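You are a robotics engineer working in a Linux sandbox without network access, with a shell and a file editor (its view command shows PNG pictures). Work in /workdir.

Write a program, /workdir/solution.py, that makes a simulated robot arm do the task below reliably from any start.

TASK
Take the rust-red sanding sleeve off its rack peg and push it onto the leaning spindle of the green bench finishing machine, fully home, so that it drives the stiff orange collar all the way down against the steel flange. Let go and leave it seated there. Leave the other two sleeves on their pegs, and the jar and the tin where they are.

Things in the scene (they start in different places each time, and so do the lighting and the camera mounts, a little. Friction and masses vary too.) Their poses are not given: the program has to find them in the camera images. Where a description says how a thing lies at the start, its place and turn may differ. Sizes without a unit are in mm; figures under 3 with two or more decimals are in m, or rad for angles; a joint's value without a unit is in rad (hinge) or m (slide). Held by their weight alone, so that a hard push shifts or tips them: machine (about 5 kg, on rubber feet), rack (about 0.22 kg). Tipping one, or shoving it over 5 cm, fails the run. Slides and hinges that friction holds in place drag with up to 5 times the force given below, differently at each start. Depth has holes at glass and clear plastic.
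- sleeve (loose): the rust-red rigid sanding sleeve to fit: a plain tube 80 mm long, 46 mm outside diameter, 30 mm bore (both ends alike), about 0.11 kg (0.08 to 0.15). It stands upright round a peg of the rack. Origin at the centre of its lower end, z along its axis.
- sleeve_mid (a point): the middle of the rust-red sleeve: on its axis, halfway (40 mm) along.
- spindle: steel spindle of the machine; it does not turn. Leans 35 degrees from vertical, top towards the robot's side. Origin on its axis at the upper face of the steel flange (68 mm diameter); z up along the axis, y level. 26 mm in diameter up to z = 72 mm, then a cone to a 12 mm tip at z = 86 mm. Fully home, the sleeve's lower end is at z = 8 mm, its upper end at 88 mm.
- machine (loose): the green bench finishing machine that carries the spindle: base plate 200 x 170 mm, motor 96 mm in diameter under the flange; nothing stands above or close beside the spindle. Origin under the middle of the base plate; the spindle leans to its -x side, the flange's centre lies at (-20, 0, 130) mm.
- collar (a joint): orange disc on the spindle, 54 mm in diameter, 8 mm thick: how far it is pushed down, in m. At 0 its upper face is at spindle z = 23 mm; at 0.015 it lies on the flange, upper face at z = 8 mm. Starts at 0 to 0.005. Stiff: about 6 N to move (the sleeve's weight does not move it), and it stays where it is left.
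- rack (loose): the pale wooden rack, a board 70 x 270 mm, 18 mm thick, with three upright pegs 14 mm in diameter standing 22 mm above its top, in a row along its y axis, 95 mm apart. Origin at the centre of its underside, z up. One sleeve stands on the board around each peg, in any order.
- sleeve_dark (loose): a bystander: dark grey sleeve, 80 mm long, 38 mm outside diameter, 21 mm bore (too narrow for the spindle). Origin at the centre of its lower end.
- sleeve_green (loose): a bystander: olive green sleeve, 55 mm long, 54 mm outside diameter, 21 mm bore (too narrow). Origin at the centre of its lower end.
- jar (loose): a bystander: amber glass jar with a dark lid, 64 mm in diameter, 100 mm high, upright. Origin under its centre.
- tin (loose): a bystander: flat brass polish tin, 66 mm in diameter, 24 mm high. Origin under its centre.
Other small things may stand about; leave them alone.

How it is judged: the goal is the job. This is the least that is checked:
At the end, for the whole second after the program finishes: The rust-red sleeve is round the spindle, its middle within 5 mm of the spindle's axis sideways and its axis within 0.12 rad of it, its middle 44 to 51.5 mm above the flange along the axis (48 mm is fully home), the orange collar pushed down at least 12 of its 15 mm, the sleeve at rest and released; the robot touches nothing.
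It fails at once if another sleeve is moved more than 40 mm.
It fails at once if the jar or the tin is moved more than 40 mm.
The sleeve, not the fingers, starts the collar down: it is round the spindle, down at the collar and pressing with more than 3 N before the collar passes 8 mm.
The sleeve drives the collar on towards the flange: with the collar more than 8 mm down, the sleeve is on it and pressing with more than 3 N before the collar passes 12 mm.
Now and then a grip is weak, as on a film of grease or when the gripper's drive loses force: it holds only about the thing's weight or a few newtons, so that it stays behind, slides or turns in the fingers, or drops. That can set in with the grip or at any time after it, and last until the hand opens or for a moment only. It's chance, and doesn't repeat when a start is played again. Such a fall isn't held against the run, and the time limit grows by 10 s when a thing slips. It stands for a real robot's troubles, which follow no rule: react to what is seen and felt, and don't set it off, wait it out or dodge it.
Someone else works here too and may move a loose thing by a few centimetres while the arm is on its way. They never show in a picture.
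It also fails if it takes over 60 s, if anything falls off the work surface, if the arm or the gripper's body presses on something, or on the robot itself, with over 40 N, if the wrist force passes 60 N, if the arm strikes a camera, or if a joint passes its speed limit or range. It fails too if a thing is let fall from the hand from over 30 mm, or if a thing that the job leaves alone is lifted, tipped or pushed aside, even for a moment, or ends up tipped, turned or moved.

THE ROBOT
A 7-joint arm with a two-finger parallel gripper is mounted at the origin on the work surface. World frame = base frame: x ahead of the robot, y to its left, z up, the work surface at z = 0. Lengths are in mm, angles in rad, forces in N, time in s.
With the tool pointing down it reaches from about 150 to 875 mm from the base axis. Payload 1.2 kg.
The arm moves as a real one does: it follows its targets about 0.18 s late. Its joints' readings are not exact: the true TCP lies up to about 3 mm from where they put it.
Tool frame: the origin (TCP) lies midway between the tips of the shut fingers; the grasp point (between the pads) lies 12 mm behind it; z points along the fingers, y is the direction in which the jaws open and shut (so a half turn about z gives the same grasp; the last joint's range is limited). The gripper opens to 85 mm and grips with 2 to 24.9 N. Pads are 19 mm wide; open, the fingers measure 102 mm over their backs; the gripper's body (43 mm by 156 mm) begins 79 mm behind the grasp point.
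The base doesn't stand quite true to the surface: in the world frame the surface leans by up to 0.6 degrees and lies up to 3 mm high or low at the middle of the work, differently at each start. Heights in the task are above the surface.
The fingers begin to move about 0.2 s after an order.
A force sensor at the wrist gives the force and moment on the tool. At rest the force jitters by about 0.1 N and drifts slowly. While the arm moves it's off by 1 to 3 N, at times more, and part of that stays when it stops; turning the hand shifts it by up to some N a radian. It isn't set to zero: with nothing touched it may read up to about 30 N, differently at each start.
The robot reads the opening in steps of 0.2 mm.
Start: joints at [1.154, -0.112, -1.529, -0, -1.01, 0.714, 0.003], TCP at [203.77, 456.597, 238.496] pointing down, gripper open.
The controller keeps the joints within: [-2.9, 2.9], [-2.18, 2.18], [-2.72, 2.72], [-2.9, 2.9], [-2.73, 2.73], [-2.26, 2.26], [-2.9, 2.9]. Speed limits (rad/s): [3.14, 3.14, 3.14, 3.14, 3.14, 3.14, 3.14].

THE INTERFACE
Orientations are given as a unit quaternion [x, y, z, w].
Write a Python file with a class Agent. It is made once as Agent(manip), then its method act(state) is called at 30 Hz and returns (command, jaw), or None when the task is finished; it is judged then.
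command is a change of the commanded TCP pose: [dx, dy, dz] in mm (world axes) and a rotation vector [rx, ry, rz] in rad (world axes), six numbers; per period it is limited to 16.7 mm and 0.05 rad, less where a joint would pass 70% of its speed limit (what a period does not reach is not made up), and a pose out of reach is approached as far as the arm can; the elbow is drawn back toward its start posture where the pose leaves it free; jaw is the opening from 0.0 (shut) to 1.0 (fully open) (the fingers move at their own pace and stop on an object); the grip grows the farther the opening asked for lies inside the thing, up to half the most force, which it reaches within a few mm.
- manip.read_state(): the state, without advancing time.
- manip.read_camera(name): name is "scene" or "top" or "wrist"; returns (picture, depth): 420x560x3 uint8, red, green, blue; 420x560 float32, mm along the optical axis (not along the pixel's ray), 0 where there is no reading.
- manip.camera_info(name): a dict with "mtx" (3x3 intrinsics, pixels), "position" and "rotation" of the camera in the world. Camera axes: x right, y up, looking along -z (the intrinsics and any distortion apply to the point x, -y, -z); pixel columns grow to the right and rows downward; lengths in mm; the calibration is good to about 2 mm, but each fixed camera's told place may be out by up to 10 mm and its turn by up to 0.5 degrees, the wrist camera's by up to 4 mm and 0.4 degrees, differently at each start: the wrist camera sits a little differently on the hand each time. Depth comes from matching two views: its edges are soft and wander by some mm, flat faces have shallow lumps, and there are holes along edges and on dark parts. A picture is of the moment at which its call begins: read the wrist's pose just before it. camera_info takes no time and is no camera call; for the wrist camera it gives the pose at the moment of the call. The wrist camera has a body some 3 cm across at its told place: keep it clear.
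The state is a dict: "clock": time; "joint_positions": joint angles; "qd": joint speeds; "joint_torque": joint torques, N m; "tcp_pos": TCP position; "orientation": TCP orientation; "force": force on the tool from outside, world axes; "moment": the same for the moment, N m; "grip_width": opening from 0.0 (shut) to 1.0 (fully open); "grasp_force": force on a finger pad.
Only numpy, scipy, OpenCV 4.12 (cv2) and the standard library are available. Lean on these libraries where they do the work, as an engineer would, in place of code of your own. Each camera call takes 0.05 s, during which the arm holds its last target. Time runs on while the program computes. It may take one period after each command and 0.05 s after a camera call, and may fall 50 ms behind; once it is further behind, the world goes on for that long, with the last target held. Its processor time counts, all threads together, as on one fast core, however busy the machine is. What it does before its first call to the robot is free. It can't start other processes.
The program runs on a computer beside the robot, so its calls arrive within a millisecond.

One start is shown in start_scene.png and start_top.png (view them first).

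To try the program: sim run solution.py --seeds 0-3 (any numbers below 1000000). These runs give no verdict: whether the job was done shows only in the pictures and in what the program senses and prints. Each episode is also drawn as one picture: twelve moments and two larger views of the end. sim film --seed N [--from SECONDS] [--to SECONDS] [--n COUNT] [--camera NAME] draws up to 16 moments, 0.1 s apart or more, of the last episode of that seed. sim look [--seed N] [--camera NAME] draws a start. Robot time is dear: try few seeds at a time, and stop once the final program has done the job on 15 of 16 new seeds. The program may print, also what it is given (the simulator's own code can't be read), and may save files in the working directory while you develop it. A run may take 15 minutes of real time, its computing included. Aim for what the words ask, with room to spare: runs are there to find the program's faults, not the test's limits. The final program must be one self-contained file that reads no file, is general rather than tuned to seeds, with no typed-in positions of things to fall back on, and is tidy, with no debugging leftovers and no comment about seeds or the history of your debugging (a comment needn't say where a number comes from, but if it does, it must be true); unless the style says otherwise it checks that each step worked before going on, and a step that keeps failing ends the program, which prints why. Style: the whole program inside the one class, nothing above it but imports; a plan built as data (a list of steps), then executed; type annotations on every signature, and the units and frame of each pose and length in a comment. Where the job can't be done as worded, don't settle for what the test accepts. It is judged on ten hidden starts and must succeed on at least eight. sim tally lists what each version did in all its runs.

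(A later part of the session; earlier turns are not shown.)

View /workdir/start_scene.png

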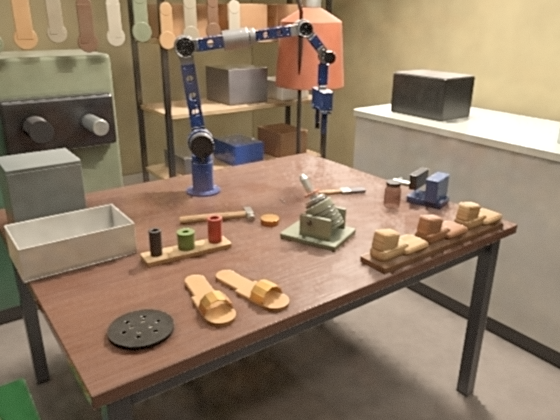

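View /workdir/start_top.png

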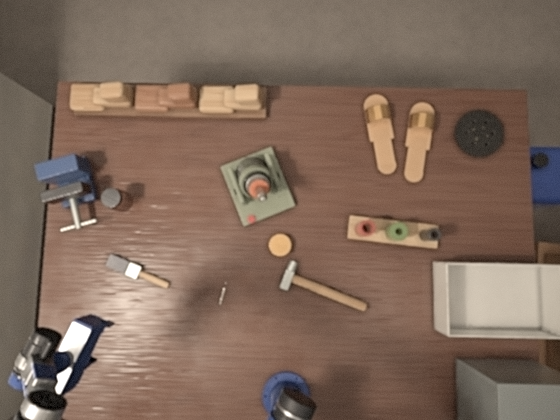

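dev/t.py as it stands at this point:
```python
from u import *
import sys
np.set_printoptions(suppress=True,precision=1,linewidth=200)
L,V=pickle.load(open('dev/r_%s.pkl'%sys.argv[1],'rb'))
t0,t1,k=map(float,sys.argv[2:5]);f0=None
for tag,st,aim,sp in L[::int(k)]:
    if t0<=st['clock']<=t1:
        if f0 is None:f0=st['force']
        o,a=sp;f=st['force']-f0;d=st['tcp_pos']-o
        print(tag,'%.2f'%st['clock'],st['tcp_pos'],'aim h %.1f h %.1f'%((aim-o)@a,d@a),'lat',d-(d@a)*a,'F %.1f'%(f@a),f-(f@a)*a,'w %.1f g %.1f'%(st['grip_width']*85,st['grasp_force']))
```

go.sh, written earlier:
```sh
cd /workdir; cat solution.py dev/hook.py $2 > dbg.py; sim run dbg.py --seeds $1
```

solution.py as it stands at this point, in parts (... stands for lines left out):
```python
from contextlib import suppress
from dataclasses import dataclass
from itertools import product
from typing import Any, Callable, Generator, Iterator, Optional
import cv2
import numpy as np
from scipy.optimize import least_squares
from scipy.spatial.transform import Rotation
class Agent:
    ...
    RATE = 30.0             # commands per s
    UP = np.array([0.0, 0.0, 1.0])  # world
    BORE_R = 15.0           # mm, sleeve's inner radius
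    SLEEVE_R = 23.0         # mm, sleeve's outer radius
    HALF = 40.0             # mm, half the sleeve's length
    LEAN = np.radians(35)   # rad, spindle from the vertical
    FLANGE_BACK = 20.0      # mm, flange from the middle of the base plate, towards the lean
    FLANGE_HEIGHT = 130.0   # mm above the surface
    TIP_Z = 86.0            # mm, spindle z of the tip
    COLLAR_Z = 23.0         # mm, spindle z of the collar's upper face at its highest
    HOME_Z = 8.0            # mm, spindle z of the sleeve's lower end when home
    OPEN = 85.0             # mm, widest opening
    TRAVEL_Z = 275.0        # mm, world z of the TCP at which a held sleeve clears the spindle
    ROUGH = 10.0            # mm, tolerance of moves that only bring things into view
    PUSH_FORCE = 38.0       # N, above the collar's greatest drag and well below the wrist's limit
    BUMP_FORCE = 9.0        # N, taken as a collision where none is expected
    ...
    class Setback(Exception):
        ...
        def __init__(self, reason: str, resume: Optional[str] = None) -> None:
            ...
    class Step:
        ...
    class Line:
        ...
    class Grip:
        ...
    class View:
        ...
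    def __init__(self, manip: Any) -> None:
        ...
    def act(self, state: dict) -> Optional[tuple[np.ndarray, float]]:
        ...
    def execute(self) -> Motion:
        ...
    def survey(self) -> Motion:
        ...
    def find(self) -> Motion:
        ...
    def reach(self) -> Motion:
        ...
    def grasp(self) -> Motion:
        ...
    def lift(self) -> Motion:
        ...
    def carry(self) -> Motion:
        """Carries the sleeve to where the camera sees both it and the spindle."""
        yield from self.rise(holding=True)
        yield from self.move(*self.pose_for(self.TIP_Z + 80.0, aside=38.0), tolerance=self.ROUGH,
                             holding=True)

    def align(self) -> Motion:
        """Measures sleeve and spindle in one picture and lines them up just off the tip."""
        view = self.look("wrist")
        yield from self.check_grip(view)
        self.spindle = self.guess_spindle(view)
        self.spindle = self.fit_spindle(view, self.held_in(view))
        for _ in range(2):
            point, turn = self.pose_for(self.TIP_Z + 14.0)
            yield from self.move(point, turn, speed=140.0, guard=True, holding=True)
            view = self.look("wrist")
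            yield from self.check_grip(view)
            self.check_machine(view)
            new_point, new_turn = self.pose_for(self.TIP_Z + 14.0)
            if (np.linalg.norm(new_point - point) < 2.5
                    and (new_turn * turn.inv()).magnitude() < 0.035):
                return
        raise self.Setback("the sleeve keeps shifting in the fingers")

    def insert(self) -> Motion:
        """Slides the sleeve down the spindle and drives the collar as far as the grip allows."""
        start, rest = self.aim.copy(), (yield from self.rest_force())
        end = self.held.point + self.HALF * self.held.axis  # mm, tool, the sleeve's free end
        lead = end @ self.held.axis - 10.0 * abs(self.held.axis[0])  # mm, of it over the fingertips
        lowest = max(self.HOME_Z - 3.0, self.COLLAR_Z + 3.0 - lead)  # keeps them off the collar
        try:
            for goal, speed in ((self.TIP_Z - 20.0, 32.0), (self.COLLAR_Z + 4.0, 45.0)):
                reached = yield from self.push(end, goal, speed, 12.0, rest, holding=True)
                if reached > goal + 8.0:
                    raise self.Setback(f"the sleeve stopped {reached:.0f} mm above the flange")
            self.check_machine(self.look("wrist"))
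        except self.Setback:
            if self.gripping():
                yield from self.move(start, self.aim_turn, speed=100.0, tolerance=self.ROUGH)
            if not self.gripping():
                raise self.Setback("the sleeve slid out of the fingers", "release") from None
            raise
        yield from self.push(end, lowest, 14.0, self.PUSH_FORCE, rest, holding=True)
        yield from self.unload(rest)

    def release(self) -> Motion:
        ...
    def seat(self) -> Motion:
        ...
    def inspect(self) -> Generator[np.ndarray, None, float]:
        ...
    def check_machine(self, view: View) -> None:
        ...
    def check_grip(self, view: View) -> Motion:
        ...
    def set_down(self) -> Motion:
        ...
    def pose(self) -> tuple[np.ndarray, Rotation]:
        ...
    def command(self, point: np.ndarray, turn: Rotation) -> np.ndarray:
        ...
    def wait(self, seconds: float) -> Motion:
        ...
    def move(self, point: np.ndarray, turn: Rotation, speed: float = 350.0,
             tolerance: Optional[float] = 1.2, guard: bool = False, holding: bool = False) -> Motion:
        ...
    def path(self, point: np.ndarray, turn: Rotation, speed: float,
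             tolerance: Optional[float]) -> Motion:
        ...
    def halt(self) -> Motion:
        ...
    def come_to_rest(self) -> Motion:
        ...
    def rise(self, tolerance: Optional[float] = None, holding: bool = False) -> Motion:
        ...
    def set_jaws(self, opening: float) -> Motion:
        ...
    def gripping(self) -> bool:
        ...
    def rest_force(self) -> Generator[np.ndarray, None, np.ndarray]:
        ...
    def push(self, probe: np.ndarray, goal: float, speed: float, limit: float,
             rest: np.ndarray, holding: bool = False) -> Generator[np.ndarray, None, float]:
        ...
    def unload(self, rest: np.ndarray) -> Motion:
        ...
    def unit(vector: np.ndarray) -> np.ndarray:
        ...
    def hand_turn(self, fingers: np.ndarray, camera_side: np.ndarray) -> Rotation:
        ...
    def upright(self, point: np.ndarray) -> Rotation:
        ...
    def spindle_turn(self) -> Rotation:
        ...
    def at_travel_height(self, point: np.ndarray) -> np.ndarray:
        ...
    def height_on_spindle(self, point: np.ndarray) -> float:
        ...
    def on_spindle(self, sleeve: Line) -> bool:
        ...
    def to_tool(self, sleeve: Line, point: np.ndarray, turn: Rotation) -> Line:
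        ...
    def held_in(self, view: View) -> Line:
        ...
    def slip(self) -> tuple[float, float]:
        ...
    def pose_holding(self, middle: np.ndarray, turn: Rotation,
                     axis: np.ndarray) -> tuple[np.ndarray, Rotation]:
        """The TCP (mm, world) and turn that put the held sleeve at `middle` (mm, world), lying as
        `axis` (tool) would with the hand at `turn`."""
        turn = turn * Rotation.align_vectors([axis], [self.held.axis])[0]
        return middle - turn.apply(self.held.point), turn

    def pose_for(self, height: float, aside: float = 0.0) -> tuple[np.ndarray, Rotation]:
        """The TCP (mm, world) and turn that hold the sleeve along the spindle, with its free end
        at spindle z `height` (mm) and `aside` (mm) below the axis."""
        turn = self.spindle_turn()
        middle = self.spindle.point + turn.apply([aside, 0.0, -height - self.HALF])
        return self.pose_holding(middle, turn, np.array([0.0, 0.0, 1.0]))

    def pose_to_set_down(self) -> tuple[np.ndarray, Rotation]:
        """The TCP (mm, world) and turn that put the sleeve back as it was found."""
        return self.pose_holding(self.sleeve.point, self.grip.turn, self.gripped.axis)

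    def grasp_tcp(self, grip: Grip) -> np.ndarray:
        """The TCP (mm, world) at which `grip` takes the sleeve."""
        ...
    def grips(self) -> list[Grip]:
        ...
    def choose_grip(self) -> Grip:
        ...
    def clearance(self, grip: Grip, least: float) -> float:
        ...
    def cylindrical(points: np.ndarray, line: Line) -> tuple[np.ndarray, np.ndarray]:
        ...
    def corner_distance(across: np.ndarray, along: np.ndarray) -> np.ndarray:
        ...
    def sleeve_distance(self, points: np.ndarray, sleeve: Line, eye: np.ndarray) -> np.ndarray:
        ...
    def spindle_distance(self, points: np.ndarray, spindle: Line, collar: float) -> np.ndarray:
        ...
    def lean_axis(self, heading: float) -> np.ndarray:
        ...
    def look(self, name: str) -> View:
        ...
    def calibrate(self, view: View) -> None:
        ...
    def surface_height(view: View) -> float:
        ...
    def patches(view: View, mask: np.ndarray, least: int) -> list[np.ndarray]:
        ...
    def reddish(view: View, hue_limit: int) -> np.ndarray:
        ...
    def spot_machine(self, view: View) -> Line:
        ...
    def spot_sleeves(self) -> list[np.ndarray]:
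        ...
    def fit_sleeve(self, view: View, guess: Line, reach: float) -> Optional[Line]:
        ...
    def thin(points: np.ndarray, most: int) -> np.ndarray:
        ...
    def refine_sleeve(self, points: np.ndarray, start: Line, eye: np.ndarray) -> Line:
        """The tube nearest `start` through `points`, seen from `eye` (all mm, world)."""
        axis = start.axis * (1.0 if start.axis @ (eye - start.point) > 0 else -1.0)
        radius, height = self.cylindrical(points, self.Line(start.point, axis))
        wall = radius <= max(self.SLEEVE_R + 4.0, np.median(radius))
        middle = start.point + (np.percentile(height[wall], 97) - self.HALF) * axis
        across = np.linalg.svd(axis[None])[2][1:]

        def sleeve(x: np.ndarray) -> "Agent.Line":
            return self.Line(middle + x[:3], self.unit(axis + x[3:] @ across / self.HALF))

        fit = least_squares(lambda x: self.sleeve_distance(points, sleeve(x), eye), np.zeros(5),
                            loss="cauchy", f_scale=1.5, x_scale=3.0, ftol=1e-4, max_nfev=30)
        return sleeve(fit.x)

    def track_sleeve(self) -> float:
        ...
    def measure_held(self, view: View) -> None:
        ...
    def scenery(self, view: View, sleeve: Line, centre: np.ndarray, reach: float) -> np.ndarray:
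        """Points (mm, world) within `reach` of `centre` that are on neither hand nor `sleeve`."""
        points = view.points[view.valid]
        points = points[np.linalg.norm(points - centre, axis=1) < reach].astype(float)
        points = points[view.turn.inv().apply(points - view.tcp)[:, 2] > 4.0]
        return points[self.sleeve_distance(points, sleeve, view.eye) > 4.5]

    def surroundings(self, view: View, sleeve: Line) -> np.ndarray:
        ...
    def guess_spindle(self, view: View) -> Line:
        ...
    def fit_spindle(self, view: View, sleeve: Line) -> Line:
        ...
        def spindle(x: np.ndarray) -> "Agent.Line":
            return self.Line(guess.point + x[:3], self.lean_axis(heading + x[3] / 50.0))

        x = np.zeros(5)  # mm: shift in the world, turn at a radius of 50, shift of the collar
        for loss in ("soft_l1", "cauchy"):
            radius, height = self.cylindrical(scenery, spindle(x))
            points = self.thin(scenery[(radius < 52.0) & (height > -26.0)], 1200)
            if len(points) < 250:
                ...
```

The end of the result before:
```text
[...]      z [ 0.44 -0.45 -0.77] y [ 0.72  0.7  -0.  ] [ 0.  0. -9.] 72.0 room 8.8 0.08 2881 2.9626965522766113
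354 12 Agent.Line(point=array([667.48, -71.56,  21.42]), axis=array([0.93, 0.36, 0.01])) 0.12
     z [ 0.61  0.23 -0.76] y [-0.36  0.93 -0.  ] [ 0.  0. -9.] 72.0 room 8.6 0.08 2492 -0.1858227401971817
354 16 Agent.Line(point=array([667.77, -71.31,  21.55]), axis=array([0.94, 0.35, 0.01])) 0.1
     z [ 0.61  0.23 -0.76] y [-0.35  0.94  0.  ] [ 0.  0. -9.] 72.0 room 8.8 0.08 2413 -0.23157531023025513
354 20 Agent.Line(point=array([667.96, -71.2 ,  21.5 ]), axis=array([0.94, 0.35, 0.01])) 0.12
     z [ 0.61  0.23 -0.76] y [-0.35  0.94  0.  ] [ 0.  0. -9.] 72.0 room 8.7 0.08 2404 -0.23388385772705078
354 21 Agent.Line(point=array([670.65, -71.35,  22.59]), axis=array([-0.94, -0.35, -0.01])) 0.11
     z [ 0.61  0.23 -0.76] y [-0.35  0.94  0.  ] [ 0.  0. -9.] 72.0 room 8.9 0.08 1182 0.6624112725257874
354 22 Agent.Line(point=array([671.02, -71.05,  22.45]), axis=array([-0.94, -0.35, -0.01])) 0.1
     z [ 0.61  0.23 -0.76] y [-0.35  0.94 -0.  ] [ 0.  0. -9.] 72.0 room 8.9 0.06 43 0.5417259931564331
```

```bash
cd /workdir; python3 - <<'E'
exec(open('dev/ed.py').read())
rep('''        yield from self.move(*self.pose_for(self.TIP_Z + 80.0, aside=38.0), tolerance=self.ROUGH,
                             holding=True)
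''','''        turn, axis = self.spindle_turn(), self.spindle.axis
        aside = 38.0 + 70.0 * max(-self.held.axis[0], 0.0)  # mm; a slanted sleeve hides more
        point = self.spindle.point + turn.apply([aside, 0.0, 0.0])
        point += axis * (self.spindle.point[2] + 138.0 - point[2]) / axis[2]
        yield from self.move(point, turn, tolerance=self.ROUGH, holding=True)
''')
between("    def pose_for(self","    def pose_to_set_down",'''    def pose_to_insert(self) -> tuple[np.ndarray, Rotation]:
        """The TCP (mm, world) and turn that hold the sleeve on the spindle's axis, off the tip."""
        middle = self.spindle.point + (self.TIP_Z + 14.0 + self.HALF) * self.spindle.axis
        return self.pose_holding(middle, self.spindle_turn(), np.array([0.0, 0.0, 1.0]))

''')
s=s.replace("self.pose_for(self.TIP_Z + 14.0)","self.pose_to_insert()")
rep('''        points = points[view.turn.inv().apply(points - view.tcp)[:, 2] > 4.0]
''','''        x, _, z = view.turn.inv().apply(points - view.tcp).T  # mm, tool
        points = points[(z > 4.0) | ((x < -25.0) & (z > -70.0))]
''')
rep('''            points = self.thin(scenery[(radius < 52.0) & (height > -26.0)], 1200)
''','''            under_collar = (radius < 27.0) & (height < collar + x[4] - 7.0) & (loss == "cauchy")
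            points = self.thin(scenery[(radius < 52.0) & (height > -26.0) & ~under_collar], 1200)
''')
save()
h=open('dev/hook.py').read()
open('dev/hook.py','w').write(h)
E
rm dev/v_* dev/r_*; bash dev/go.sh 0-2 dev/drop.py | sed 's/array//g'
```

```text
seed 0: ran (38.75 s, 0.08 s of it while the program computed)
  peaks (forces smoothed over 0.04 s; joint_speed as a share of its limit): {'wrist_N': 12.96, 'joint_speed': 0.46}
  printed:
    id 4748
    > survey 0.0
      shift [-1.5   2.97  2.07]
    > find 0.1
      spots [[426.0, -340.0, 85.0]] 0.11
      sleeve (([ 410.35, -336.95,   60.47]), ([-0.02, -0.  ,  1.  ])) 0.06
    > reach 5.1
      grip z [ 0.  0. -1.] y [0.63 0.77 0.  ] [  0.   0. -10.] 85.0 room 16.5 0.02
      sleeve (([ 410.11, -338.07,   60.04]), ([-0.01, -0.01,  1.  ])) 0.04
    > grasp 7.1
      sleeve (([ 409.72, -338.52,   59.78]), ([-0.  , -0.01,  1.  ])) 0.04
    > lift 9.5
      held [ -0.17  -0.16 -10.32] [0.26 0.56] 45.3 12.4
    > carry 10.3
    13.4 s, carry: the sleeve has dropped
    > find 13.4
      spots [[464.0, 165.0, 49.0]] 0.14
      sleeve (([463.34, 165.7 ,  28.02]), ([ 0.49, -0.87, -0.01])) 0.07
    > reach 16.4
      grip z [ 0.31 -0.56 -0.77] y [0.87 0.49 0.  ] [ 0.  0. -9.] 56.0 room 7.8 0.14
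      sleeve (([465.64, 162.29,  25.92]), ([-0.49,  0.87,  0.01])) 0.05
    > grasp 20.3
      sleeve (([466.21, 161.19,  25.89]), ([-0.49,  0.87,  0.01])) 0.06
    > lift 23.4
      held [-0.14 -0.22 -9.52] [-43.77   0.36] 46.6 12.5
    > carry 24.3
    > align 27.2
      held [-0.43 -0.18 -9.43] [-43.79   0.39] 46.6 12.5
      spindle [592.52 216.23 134.85] -6.8 0.07
      held [-0.48 -0.22 -9.28] [-43.79   0.31] 46.6 12.4
      spindle [593.76 215.38 135.12] -7.8 0.09
    > insert 29.4
      push to 66.2 thrust max 0.8 end 0.1 side 1.3 t 1.3
      push to 27.3 thrust max 1.6 end 0.5 side 2.5 t 1.0
      spindle [593.62 215.47 134.64] -7.8 0.1
      push to 5.8 thrust max 12.8 end 12.1 side 3.5 t 2.3
    > release 34.2
    > seat 35.7
      sleeve (([564.79, 219.6 , 173.35]), ([-0.57,  0.07,  0.82])) 0.05
      spindle [592.73 216.35 134.83] -6.7 0.07
      gap -0.32
    Done: the sleeve is seated and the hand is clear.
seed 1: ran (36.76 s, 0.06 s of it while the program computed)
  peaks (forces smoothed over 0.04 s; joint_speed as a share of its limit): {'wrist_N': 12.69, 'joint_speed': 0.56}
  printed:
    id 1391
    > survey 0.0
      shift [-1.04 -1.02  1.44]
    > find 0.1
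      spots [[464.0, -196.0, 61.0]] 0.1
      sleeve (([ 448.23, -188.01,   59.94]), ([-0., -0.,  1.])) 0.09
    > reach 4.5
      grip z [ 0.  0. -1.] y [0.39 0.92 0.  ] [  0.   0. -10.] 85.0 room 16.4 0.02
      sleeve (([ 448.21, -188.82,   59.68]), ([ 0., -0.,  1.])) 0.05
    > grasp 6.7
      sleeve (([ 448.27, -189.06,   59.58]), ([ 0.01, -0.  ,  1.  ])) 0.05
    > lift 9.1
      held [ -0.36  -0.09 -10.69] [0.38 0.11] 45.7 12.4
    > carry 10.0
    11.8 s, carry: the sleeve has dropped
    > find 11.8
      spots [[377.0, -79.0, 46.0]] 0.07
      sleeve (([371.81, -79.05,  24.89]), ([ 0.79, -0.62, -0.01])) 0.09
    > reach 13.8
      grip z [ 0.5  -0.39 -0.77] y [ 0.62  0.79 -0.  ] [ 0.  0. -9.] 72.0 room 9.0 0.07
      sleeve (([373.53, -81.24,  24.01]), ([-0.79,  0.62,  0.01])) 0.06
    > grasp 17.8
      sleeve (([374.2 , -81.61,  24.13]), ([-0.79,  0.62,  0.01])) 0.06
    > lift 20.1
      held [-1.03 -0.19 -8.02] [-43.83  -0.01] 46.6 12.4
    > carry 21.0
    > align 24.3
      held [-0.96 -0.21 -8.01] [-43.82   0.05] 46.6 12.4
      spindle [498.99 327.5  130.94] 27.5 0.07
      held [-1.2  -0.09 -7.76] [-43.83   0.16] 46.6 12.4
      spindle [500.32 327.41 130.92] 26.9 0.08
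    > insert 27.1
      push to 66.3 thrust max 1.2 end 0.1 side 1.4 t 1.3
      push to 27.2 thrust max 1.1 end 0.2 side 3.7 t 1.0
      spindle [499.8  327.55 130.36] 26.4 0.09
      push to 5.9 thrust max 12.8 end 12.2 side 5.1 t 2.3
    > release 32.2
    > seat 33.7
      sleeve (([474.23, 315.04, 170.  ]), ([-0.51, -0.26,  0.82])) 0.04
      spindle [499.27 327.94 130.91] 27.3 0.07
      gap 0.17
    Done: the sleeve is seated and the hand is clear.
seed 2: ran (38.87 s)
  peaks (forces smoothed over 0.04 s; joint_speed as a share of its limit): {'wrist_N': 22.15, 'joint_speed': 0.59}
  printed:
    id 354
    > survey 0.0
      shift [-2.66  2.36 -0.07]
    > find 0.1
      spots [[613.0, -237.0, 87.0]] 0.1
      sleeve (([ 602.91, -234.57,   56.12]), ([-0.02, -0.01,  1.  ])) 0.07
    > reach 5.4
      grip z [ 0.  0. -1.] y [0.36 0.93 0.  ] [  0.   0. -10.] 85.0 room 21.9 0.02
      sleeve (([ 603.3 , -234.89,   56.44]), ([-0.01, -0.  ,  1.  ])) 0.04
    > grasp 7.4
      sleeve (([ 603.26, -235.07,   56.46]), ([-0.01, -0.  ,  1.  ])) 0.04
    > lift 9.8
      held [ -0.3   -0.04 -11.01] [-0.17  0.49] 46.1 12.4
    > carry 10.6
    13.0 s, carry: the sleeve has dropped
    > find 13.0
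      spots [[632.0, -131.0, 42.0]] 0.12
      sleeve (([ 637.74, -131.82,   21.2 ]), ([0.99, 0.15, 0.01])) 0.13
    > reach 15.8
      grip z [ 0.64  0.1  -0.76] y [-0.15  0.99 -0.  ] [ 0.  0. -9.] 72.0 room 9.0 0.1
      sleeve (([ 640.72, -132.52,   22.17]), ([-0.99, -0.15, -0.01])) 0.06
    > grasp 18.7
      sleeve (([ 641.39, -132.39,   22.03]), ([-0.99, -0.15, -0.  ])) 0.03
    > lift 21.0
      held [-1.01 -0.09 -8.92] [-43.85  -0.11] 46.6 12.5
    > carry 21.9
    > align 25.8
      held [-1.12 -0.13 -9.03] [-43.79  -0.3 ] 46.6 12.4
      spindle [498.59 112.42 130.22] -4.9 0.06
      held [-1.43 -0.16 -8.8 ] [-43.78  -0.17] 46.6 12.5
      spindle [499.63 112.65 130.76] -5.6 0.08
    > insert 28.7
      push to 66.6 thrust max 0.8 end 0.2 side 1.6 t 1.3
      push to 27.2 thrust max 0.9 end -0.2 side 1.1 t 1.0
      spindle [499.7  113.45 130.62] -5.5 0.09
      push to 6.0 thrust max 22.5 end 22.5 side 5.7 t 2.6
    > release 34.4
    > seat 35.9
      sleeve (([470.21, 116.07, 169.21]), ([-0.57,  0.05,  0.82])) 0.05
      spindle [499.07 113.87 130.65] -4.6 0.08
      gap 0.19
    Done: the sleeve is seated and the hand is clear.
seed 0 drawn, picture: /workdir/pics/film_29_0.png
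seed 1 drawn, picture: /workdir/pics/film_29_1.png
seed 2 drawn, picture: /workdir/pics/film_29_2.png
3 run
```

View /workdir/pics/film_29_0.png

```bash
cd /workdir; python3 dev/t.py 4748 31.8 34.4 4
```

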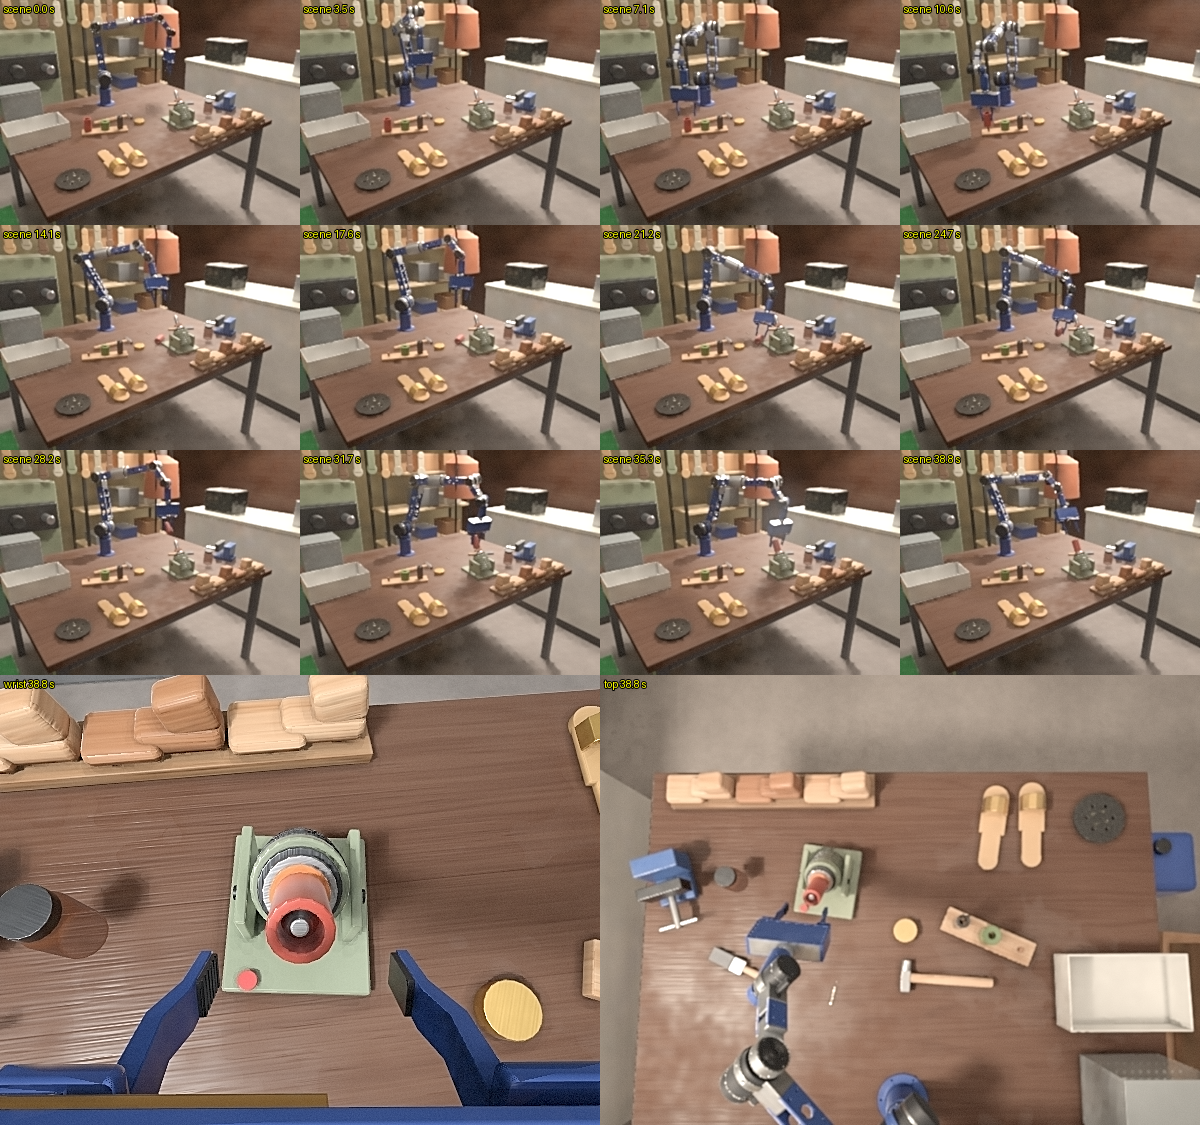

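```text
insert 31.97 [552.3 220.3 179. ] aim h 57.3 h 59.3 lat [-6.4  0.1 -4.5] F 0.0 [0. 0. 0.] w 46.6 g 12.5
insert 32.10 [553.4 219.9 177.7] aim h 55.4 h 57.7 lat [-6.3 -0.2 -4.4] F -0.1 [-0.2 -0.2 -0.1] w 46.6 g 12.4
insert 32.23 [554.5 219.6 176.3] aim h 53.5 h 55.8 lat [-6.2 -0.4 -4.3] F -0.2 [-0.3 -0.3 -0.2] w 46.6 g 12.5
insert 32.37 [555.3 219.4 175.1] aim h 51.7 h 54.4 lat [-6.2 -0.5 -4.3] F 1.9 [ 0.  -0.2  0. ] w 46.6 g 12.5
insert 32.50 [555.3 219.4 175.1] aim h 49.8 h 54.4 lat [-6.2 -0.5 -4.3] F 4.0 [0.9 0.4 0.6] w 46.6 g 12.5
insert 32.63 [555.3 219.3 175. ] aim h 48.0 h 54.3 lat [-6.3 -0.6 -4.3] F 8.0 [ 1.5 -0.7  1.1] w 46.6 g 12.5
insert 32.77 [555.4 219.4 175. ] aim h 46.4 h 54.3 lat [-6.3 -0.6 -4.3] F 10.7 [ 1.7 -0.7  1.3] w 46.6 g 12.5
insert 32.90 [555.5 219.3 174.7] aim h 44.9 h 53.9 lat [-6.3 -0.5 -4.3] F 12.1 [ 1.6 -1.   1.2] w 46.6 g 12.5
insert 33.03 [556.3 219.3 173.6] aim h 43.4 h 52.6 lat [-6.3 -0.5 -4.3] F 12.1 [ 1.3 -1.1  1. ] w 46.6 g 12.5
insert 33.17 [557.1 219.2 172.4] aim h 41.9 h 51.1 lat [-6.3 -0.5 -4.3] F 11.8 [ 1.7 -0.8  1.2] w 46.6 g 12.5
insert 33.30 [557.9 219.  171.2] aim h 40.4 h 49.7 lat [-6.3 -0.6 -4.3] F 11.8 [ 1.4 -0.8  1. ] w 46.6 g 12.5
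insert 33.43 [558.8 218.9 170. ] aim h 39.0 h 48.2 lat [-6.3 -0.6 -4.3] F 12.2 [ 1.3 -1.2  1. ] w 46.6 g 12.5
insert 33.57 [559.6 218.8 168.9] aim h 37.5 h 46.8 lat [-6.3 -0.6 -4.3] F 11.7 [ 1.1 -1.2  0.9] w 46.6 g 12.5
insert 33.70 [560.4 218.7 167.7] aim h 36.0 h 45.4 lat [-6.3 -0.6 -4.3] F 11.8 [ 1.1 -1.   0.9] w 46.6 g 12.5
insert 33.83 [561.2 218.6 166.5] aim h 34.5 h 43.9 lat [-6.3 -0.6 -4.3] F 11.5 [ 1.1 -1.1  0.9] w 46.6 g 12.5
insert 33.97 [562.1 218.5 165.3] aim h 33.0 h 42.4 lat [-6.3 -0.6 -4.3] F 12.1 [ 0.7 -1.3  0.6] w 46.6 g 12.5
insert 34.10 [562.9 218.3 164.1] aim h 31.5 h 41.0 lat [-6.3 -0.7 -4.3] F 11.9 [ 0.8 -1.2  0.7] w 46.6 g 12.5
release 34.23 [563.5 218.3 163.2] aim h 31.3 h 39.9 lat [-6.3 -0.7 -4.3] F 12.8 [ 1.  -0.9  0.8] w 46.6 g 12.5
release 34.37 [563.5 218.3 163.2] aim h 31.3 h 39.9 lat [-6.3 -0.7 -4.3] F 13.4 [ 0.9 -1.3  0.8] w 46.6 g 12.5
```

```bash
cd /workdir; python3 - <<'E'
exec(open('dev/ed.py').read())
rep('''        middle = start.point + (np.percentile(height[wall], 97) - self.HALF) * axis
''','''        far, near = np.percentile(height[wall], [3, 97])
        whole = near - far > 1.7 * self.HALF
        middle = start.point + ((near + far) / 2.0 if whole else near - self.HALF) * axis
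''')
rep("max(self.HOME_Z - 3.0,","max(self.HOME_Z - 4.0,")
save()
E
cat > dev/A.py <<'E'
_B=Agent
class Agent(_B):
    def push(s,probe,goal,speed,limit,rest,**k):
        if s.tag=='insert' and speed==14: limit=3.
        return (yield from super().push(probe,goal,speed,limit,rest,**k))
E
for v in 10 25; do cp dev/drop.py dev/B$v.py; cat >> dev/B$v.py <<E
    def grips(s):
        g=super().grips()
        if abs(s.sleeve.axis[2])>.8: return g
        return [x for x in g if abs(abs(x.turn.apply([0,0,1])@s.sleeve.axis)-np.sin(np.radians($v)))<.05 and abs(x.turn.apply([0,1,0])[2])>.1]
E
done
cat > dev/C.py <<'E'
_B=Agent
class Agent(_B):
    def slip(s):
        r=super().slip()
        if s.tag=='align' and not hasattr(s,'dn'): s.dn=1; return r[0],.5
        return r
E
cat > dev/D.py <<'E'
_B=Agent
class Agent(_B):
    def act(s,st):
        r=super().act(st)
        if s.tag=='insert' and not hasattr(s,'t0'): s.t0=st['clock']+1.1
        if r and hasattr(s,'t0') and s.t0<st['clock']<s.t0+0.3: return r[0],50/85
        return r
E
cat > dev/E.py <<'E'
_B=Agent
class Agent(_B):
    def act(s,st):
        r=super().act(st)
        if s.tag=='lift' and not hasattr(s,'t0'): s.t0=st['clock']+.1
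        if r and hasattr(s,'t0') and s.t0<st['clock']<s.t0+0.3: return r[0],49/85
        return r
E
rm dev/v_* dev/r_*; i=13; for v in A B10 B25 C D E; do echo "== $v"; bash dev/go.sh $i dev/$v.py | sed 's/array//g'; i=$((i+1)); done
```

```text
== A
seed 13: ran (30.8 s)
  peaks (forces smoothed over 0.04 s; joint_speed as a share of its limit): {'wrist_N': 36.63, 'joint_speed': 0.32}; upsets: ['machine was moved 32 mm at 13.6 s']
  printed:
    id 2252
    > survey 0.0
      shift [0.18 3.75 1.45]
    > find 0.1
      spots [[542.0, -187.0, 58.0]] 0.1
      sleeve (([ 527.47, -183.  ,   59.31]), ([-0.02,  0.01,  1.  ])) 0.1
    > reach 4.7
      grip z [ 0.  0. -1.] y [0.07 1.   0.  ] [  0.   0. -10.] 85.0 room 14.2 0.03
      sleeve (([ 526.9 , -183.02,   59.44]), ([-0.,  0.,  1.])) 0.05
    > grasp 6.6
      sleeve (([ 526.73, -182.8 ,   59.41]), ([-0.,  0.,  1.])) 0.06
    > lift 9.0
      held [ -0.12  -0.26 -10.87] [ 0.06 -0.14] 46.4 12.4
    > carry 9.9
    > align 12.9
      held [ -0.09  -0.16 -11.03] [ 0.1  -0.15] 46.4 12.4
      spindle [659.65 152.43 132.26] 1.0 0.08
      held [ -0.11  -0.08 -10.91] [ 0.03 -0.  ] 46.4 12.4
      spindle [652.85 127.61 127.63] 0.6 0.09
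    14.8 s, align: the machine has been moved
    > carry 14.8
    > align 16.2
      held [ -0.16  -0.15 -10.93] [ 0.02 -0.14] 46.4 12.4
      spindle [641.66 126.29 132.05] 1.0 0.07
      held [ -0.14  -0.22 -10.96] [ 0.01 -0.04] 46.4 12.4
      spindle [642.31 126.43 132.14] 1.2 0.07
    > insert 17.8
      push to 66.2 thrust max 0.2 end -0.3 side 1.2 t 1.3
      push to 27.1 thrust max 1.2 end 0.3 side 1.5 t 1.0
      spindle [641.76 126.43 131.63] 1.1 0.07
      push to 18.8 thrust max 10.2 end 10.2 side 0.8 t 0.6
    > release 20.8
    > seat 22.2
      sleeve (([606.96, 125.46, 179.74]), ([-0.57, -0.02,  0.82])) 0.06
      spindle [641.76 126.46 131.89] 1.2 0.06
      gap 11.16
      push to 87.0 thrust max 35.1 end 35.1 side 7.1 t 3.2
      sleeve (([613.39, 125.32, 170.62]), ([-0.58, -0.01,  0.82])) 0.04
      spindle [641.93 126.37 132.  ] 1.3 0.06
      gap 0.01
    Done: the sleeve is seated and the hand is clear.
seed 13 drawn, picture: /workdir/pics/film_30_13.png
1 run
== B10
seed 14: ran (49.58 s)
  peaks (forces smoothed over 0.04 s; joint_speed as a share of its limit): {'wrist_N': 26.43, 'joint_speed': 0.39}
  printed:
    id 5922
    > survey 0.0
      shift [-1.47  2.71  0.62]
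    > find 0.1
      spots [[613.0, -168.0, 83.0]] 0.1
      sleeve (([ 613.73, -173.48,   59.63]), ([-0.02, -0.01,  1.  ])) 0.06
    > reach 4.7
      grip z [ 0.  0. -1.] y [0.51 0.86 0.  ] [  0.   0. -10.] 85.0 room 16.6 0.03
      sleeve (([ 613.86, -175.29,   60.03]), ([-0.01,  0.  ,  1.  ])) 0.06
    > grasp 6.6
      sleeve (([ 613.55, -175.73,   60.12]), ([-0.01,  0.  ,  1.  ])) 0.06
    > lift 9.0
      held [ 0.22  0.12 20.24] [-0.84  0.42] 44.9 3.3
    10.3 s, lift: the sleeve slid 31 mm and turned 0.01 rad
    > find 10.3
      spots [[625.0, -181.0, 73.0]] 0.11
      sleeve (([ 613.66, -174.95,   59.49]), ([-0.02,  0.  ,  1.  ])) 0.07
    > reach 13.5
      grip z [ 0.  0. -1.] y [0.27 0.96 0.  ] [  0.   0. -10.] 85.0 room 13.1 0.02
      sleeve (([ 612.96, -175.04,   60.05]), ([-0.01,  0.  ,  1.  ])) 0.05
    > grasp 15.0
      sleeve (([ 612.8 , -175.52,   60.13]), ([-0.01,  0.01,  1.  ])) 0.06
    > lift 17.3
      held [ -0.16  -0.22 -11.15] [-0.27  0.16] 46.6 12.4
    > carry 18.2
    20.2 s, carry: the sleeve has dropped
    > find 20.2
      spots [[446.0, -250.0, 43.0]] 0.12
      sleeve (([ 438.33, -271.55,   23.46]), ([0.7 , 0.71, 0.  ])) 0.12
    > reach 22.9
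      grip z [ 0.25  0.01 -0.97] y [-0.7   0.69 -0.17] [ 0.  0. -9.] 56.0 room 5.4 0.1
      sleeve (([ 441.08, -269.9 ,   24.28]), ([0.69, 0.72, 0.01])) 0.06
    > grasp 26.4
      sleeve (([ 439.6 , -271.51,   24.25]), ([0.7 , 0.72, 0.01])) 0.06
    > lift 28.5
      held [  2.05  -0.13 -10.26] [-56.48   0.59] 45.9 12.4
    > carry 29.4
    > align 33.2
      held [  2.02  -0.15 -10.34] [-56.48   0.64] 45.9 12.4
      spindle [640.39 268.41 131.12] 23.5 0.08
      held [  1.83  -0.15 -10.24] [-56.47   0.51] 45.9 12.4
      spindle [640.97 267.63 129.98] 21.8 0.08
    > insert 36.5
      push to 66.7 thrust max 0.8 end -0.2 side 1.3 t 1.3
      push to 27.2 thrust max 0.9 end 0.1 side 1.3 t 1.0
      spindle [640.28 268.08 130.07] 22.0 0.08
      push to 4.4 thrust max 27.4 end 26.3 side 2.0 t 4.4
    > release 44.3
    > seat 45.9
      sleeve (([613.31, 257.73, 169.44]), ([-0.53, -0.24,  0.81])) 0.04
      spindle [640.19 269.16 131.03] 23.3 0.08
      gap 0.22
    Done: the sleeve is seated and the hand is clear.
seed 14 drawn, picture: /workdir/pics/film_31_14.png
1 run
== B25
seed 15: ran (52.74 s, 0.06 s of it while the program computed)
  peaks (forces smoothed over 0.04 s; joint_speed as a share of its limit): {'wrist_N': 26.02, 'joint_speed': 0.69}
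  printed:
    id 2138
    > survey 0.0
      shift [ 0.96 -1.89  2.35]
    > find 0.1
      spots [[572.0, -323.0, 58.0]] 0.11
      sleeve (([ 556.81, -320.06,   53.57]), ([-0.01, -0.02,  1.  ])) 0.11
    > reach 5.7
      grip z [ 0.  0. -1.] y [0.5  0.87 0.  ] [  0.   0. -10.] 85.0 room 18.0 0.03
      sleeve (([ 556.95, -322.71,   54.15]), ([-0.  , -0.01,  1.  ])) 0.06
    > grasp 7.7
      sleeve (([ 557.33, -323.09,   54.19]), ([ 0.  , -0.02,  1.  ])) 0.07
    > lift 10.0
      held [ 3.03  0.01 20.1 ] [0.05 0.22] 44.9 5.4
    11.4 s, lift: the sleeve slid 31 mm and turned 0.01 rad
    > find 11.4
      spots [[569.0, -321.0, 60.0]] 0.11
      sleeve (([ 552.69, -319.51,   53.84]), ([-0.01, -0.01,  1.  ])) 0.09
    > reach 14.3
      grip z [ 0.  0. -1.] y [0.5  0.87 0.  ] [  0.   0. -10.] 85.0 room 15.4 0.03
      sleeve (([ 553.54, -321.02,   54.08]), ([-0.  , -0.01,  1.  ])) 0.06
    > grasp 15.8
      sleeve (([ 553.84, -321.57,   54.18]), ([-0.  , -0.01,  1.  ])) 0.08
    > lift 18.2
      held [ -0.86  -0.11 -11.17] [0.31 0.59] 44.9 12.4
    > carry 19.0
    22.1 s, carry: the sleeve has dropped
    > find 22.1
      spots [[529.0, 386.0, 31.0], [574.0, 132.0, 41.0]] 0.1
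      sleeve (([518.46, 375.25, -11.52]), ([ 0.03, -0.07,  1.  ])) 0.1
    > reach 25.0
    25.0 s, reach: there is no room for the hand around the sleeve
    > find 25.0
      spots [[574.0, 134.0, 42.0]] 0.1
      sleeve (([578.24, 126.82,  21.3 ]), ([0.67, 0.74, 0.01])) 0.1
    > reach 26.7
      grip z [ 0.41  0.22 -0.89] y [-0.73  0.66 -0.17] [ 0.  0. -4.] 72.0 room 7.5 0.09
      sleeve (([582.5 , 128.45,  21.97]), ([-0.67, -0.74, -0.  ])) 0.05
    > grasp 29.4
      sleeve (([582.19, 127.56,  22.18]), ([0.67, 0.74, 0.  ])) 0.04
    > lift 31.8
      held [-1.25 -0.12 -4.53] [-51.78   0.15] 45.7 12.4
    > carry 32.6
    > align 36.2
      held [ 0.84 -0.15 -5.54] [-51.74   0.08] 45.7 12.4
      spindle [587.22 319.73 128.76] -6.1 0.06
      held [ 2.06 -0.13 -6.15] [-51.77   0.11] 45.7 12.4
      spindle [588.59 319.31 130.88] -7.1 0.06
    > insert 39.7
      push to 66.9 thrust max 0.8 end -0.5 side 1.0 t 1.3
      push to 27.3 thrust max 0.7 end 0.4 side 2.0 t 1.0
      spindle [588.56 319.84 130.51] -7.3 0.1
      push to 4.8 thrust max 26.5 end 26.4 side 4.8 t 4.5
    > release 47.7
    > seat 49.3
      sleeve (([558.95, 324.29, 168.73]), ([-0.57,  0.07,  0.82])) 0.05
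      spindle [587.35 320.96 129.73] -6.0 0.07
      gap 0.35
    Done: the sleeve is seated and the hand is clear.
seed 15 drawn, picture: /workdir/pics/film_32_15.png
1 run
== C
seed 16: ran (44.85 s)
  peaks (forces smoothed over 0.04 s; joint_speed as a share of its limit): {'wrist_N': 26.47, 'joint_speed': 0.32}; upsets: ['machine was moved 20 mm at 31.6 s']
  printed:
    id 5237
    > survey 0.0
      shift [-1.54  1.28  2.37]
    > find 0.1
      spots [[488.0, 172.0, 32.0], [620.0, -222.0, 64.0]] 0.11
      sleeve (([483.36, 165.76,  -8.38]), ([-0.  , -0.05,  1.  ])) 0.05
    > reach 3.2
    3.2 s, reach: there is no room for the hand around the sleeve
    > find 3.2
      spots [[618.0, -223.0, 60.0]] 0.1
      sleeve (([ 603.87, -226.08,   63.03]), ([-0.01,  0.01,  1.  ])) 0.08
    > reach 5.5
      grip z [ 0.  0. -1.] y [0.35 0.94 0.  ] [  0.   0. -10.] 85.0 room 28.8 0.02
      sleeve (([ 604.33, -225.79,   63.  ]), ([0.  , 0.01, 1.  ])) 0.06
    > grasp 7.4
      sleeve (([ 604.62, -225.7 ,   62.8 ]), ([0., 0., 1.])) 0.07
    > lift 9.8
      held [ -0.47   0.16 -10.91] [-0.1  -0.13] 46.6 12.4
    > carry 10.7
    > align 13.9
      held [ -0.34   0.08 -11.07] [ 0.04 -0.16] 46.6 12.4
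      held [ -0.42   0.08 -10.88] [ 0.14 -0.29] 46.6 12.4
      held [ -0.36   0.24 -10.84] [ 0.01 -0.02] 46.6 12.4
    19.8 s, align: the sleeve turned 0.50 rad in the fingers
    > find 19.8
      spots [[619.0, -223.0, 65.0]] 0.1
      sleeve (([ 603.5 , -226.2 ,   63.04]), ([-0.01,  0.01,  1.  ])) 0.07
    > reach 22.9
      grip z [ 0.  0. -1.] y [0.35 0.94 0.  ] [  0.   0. -10.] 85.0 room 28.6 0.02
      sleeve (([ 604.31, -225.82,   63.  ]), ([0., 0., 1.])) 0.06
    > grasp 24.3
      sleeve (([ 604.44, -225.79,   62.75]), ([-0.,  0.,  1.])) 0.07
    > lift 26.7
      held [ -0.29   0.1  -10.91] [-0.03 -0.22] 46.6 12.4
    > carry 27.6
    > align 30.8
      held [ -0.26   0.15 -11.14] [ 0.01 -0.05] 46.6 12.4
      spindle [564.25 123.07 133.82] 4.0 0.06
      held [ -0.21   0.14 -11.1 ] [0.03 0.01] 46.6 12.4
      spindle [584.32 119.35 133.78] 3.9 0.11
    32.6 s, align: the machine has been moved
    > carry 32.6
    > align 34.1
      held [ -0.25   0.07 -11.14] [-0.09 -0.21] 46.6 12.4
      spindle [583.81 119.4  133.74] 3.9 0.07
      held [ -0.21   0.06 -11.08] [-0.03 -0.4 ] 46.6 12.4
      spindle [584.22 120.23 133.7 ] 3.8 0.1
    > insert 35.5
      push to 66.4 thrust max 0.3 end -0.6 side 1.1 t 1.3
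      push to 27.1 thrust max 0.6 end -0.3 side 0.9 t 1.0
      spindle [584.2  119.97 133.47] 3.9 0.1
      push to 4.8 thrust max 27.1 end 26.4 side 5.9 t 2.9
    > release 41.5
    > seat 43.0
      sleeve (([555.28, 118.29, 172.14]), ([-0.57, -0.04,  0.82])) 0.05
      spindle [583.65 119.82 133.44] 3.7 0.06
      gap -0.00
    Done: the sleeve is seated and the hand is clear.
seed 16 drawn, picture: /workdir/pics/film_33_16.png
1 run
== D
seed 17: ran (31.35 s)
  peaks (forces smoothed over 0.04 s; joint_speed as a share of its limit): {'wrist_N': 26.83, 'joint_speed': 0.31}
  printed:
    id 12052
    > survey 0.0
      shift [2.61 1.17 1.75]
    > find 0.1
      spots [[583.0, -382.0, 69.0]] 0.12
      sleeve (([ 594.72, -395.98,   57.38]), ([-0.02,  0.01,  1.  ])) 0.1
    > reach 5.8
      grip z [ 0.  0. -1.] y [0.55 0.83 0.  ] [  0.   0. -10.] 85.0 room 20.4 0.04
      sleeve (([ 594.81, -394.69,   57.81]), ([-0.01, -0.  ,  1.  ])) 0.06
    > grasp 8.2
      sleeve (([ 594.98, -394.52,   57.79]), ([-0.  , -0.01,  1.  ])) 0.06
    > lift 11.0
      held [ -0.45  -0.02 -10.73] [-0.04  0.38] 46.4 12.4
    > carry 11.9
    > align 15.2
      held [ -0.44  -0.03 -10.94] [-0.07  0.43] 46.4 12.4
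      spindle [620.67   5.59 133.64] 5.5 0.07
      held [ -0.43  -0.05 -10.83] [-0.01  0.49] 46.4 12.4
      spindle [620.76   6.59 133.5 ] 5.7 0.1
    > insert 16.6
      push to 66.8 thrust max 0.7 end 0.6 side 1.2 t 1.3
      push to 58.6 thrust max 12.6 end 11.3 side 1.5 t 0.4
    19.4 s, insert: the sleeve stopped 59 mm above the flange
    > carry 19.4
    > align 20.9
      held [ 3.04  0.19 28.65] [1.71 0.52] 46.1 12.4
      spindle [620.71   6.23 133.57] 5.3 0.06
      held [ 3.16  0.23 28.67] [1.92 0.5 ] 46.1 12.4
      spindle [620.68   6.34 133.52] 5.7 0.06
    > insert 22.0
      push to 66.5 thrust max 0.6 end 0.1 side 1.0 t 1.3
      push to 27.1 thrust max 0.8 end -0.4 side 1.5 t 1.0
      spindle [620.52   6.52 133.31] 5.6 0.05
      push to 5.0 thrust max 28.0 end 26.6 side 5.1 t 3.2
    > release 28.3
    > seat 29.5
      sleeve (([591.85,   3.31, 172.02]), ([-0.58, -0.06,  0.81])) 0.06
      spindle [620.55   6.48 133.37] 5.4 0.07
      gap 0.22
    Done: the sleeve is seated and the hand is clear.
seed 17 drawn, picture: /workdir/pics/film_34_17.png
1 run
== E
seed 18: ran (32.63 s)
  peaks (forces smoothed over 0.04 s; joint_speed as a share of its limit): {'wrist_N': 15.64, 'joint_speed': 0.32}
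  printed:
    id 5118
    > survey 0.0
      shift [-1.87  2.4   2.35]
    > find 0.1
      spots [[552.0, -281.0, 60.0]] 0.1
      sleeve (([ 530.51, -283.5 ,   61.59]), ([-0.02, -0.01,  1.  ])) 0.07
    > reach 5.5
      grip z [ 0.  0. -1.] y [0.47 0.88 0.  ] [  0.   0. -10.] 85.0 room 15.7 0.03
      sleeve (([ 530.66, -284.37,   61.42]), ([-0.01,  0.  ,  1.  ])) 0.05
    > grasp 7.5
      sleeve (([ 530.65, -284.51,   61.22]), ([-0.01, -0.  ,  1.  ])) 0.08
    > lift 9.9
      held [ 7.6   0.16 18.36] [-0.55  0.11] 45.1 12.4
    11.3 s, lift: the sleeve slid 30 mm and turned 0.00 rad
    > find 11.3
      spots [[520.0, -280.0, 101.0]] 0.12
      sleeve (([ 524.54, -279.64,   61.54]), ([-0.03, -0.  ,  1.  ])) 0.06
    > reach 14.2
      grip z [ 0.  0. -1.] y [0.47 0.88 0.  ] [  0.   0. -10.] 85.0 room 14.3 0.03
      sleeve (([ 524.01, -280.82,   61.43]), ([-0.02, -0.01,  1.  ])) 0.05
    > grasp 15.7
      sleeve (([ 523.98, -281.09,   61.3 ]), ([-0.01, -0.  ,  1.  ])) 0.06
    > lift 18.0
      held [-1.64 -0.02 -9.89] [-4.91  0.02] 44.9 12.5
    > carry 18.9
    > align 23.2
      held [-1.64  0.01 -9.92] [-4.95  0.07] 44.9 12.4
      spindle [639.35 251.26 134.75] -5.5 0.07
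      held [-1.65 -0.01 -9.95] [-4.97  0.02] 44.9 12.5
      spindle [639.97 252.34 135.19] -5.5 0.08
    > insert 24.4
      push to 66.2 thrust max 0.7 end 0.2 side 1.2 t 1.3
      push to 27.0 thrust max 0.8 end -0.4 side 1.2 t 1.0
      spindle [640.23 252.44 135.01] -5.6 0.11
      push to 5.0 thrust max 12.4 end 11.8 side 2.9 t 1.9
    > release 28.8
    > seat 30.3
      sleeve (([611.26, 256.21, 173.26]), ([-0.58,  0.05,  0.82])) 0.06
      spindle [639.74 252.21 135.01] -5.3 0.07
      gap -0.19
    Done: the sleeve is seated and the hand is clear.
seed 18 drawn, picture: /workdir/pics/film_35_18.png
1 run
```

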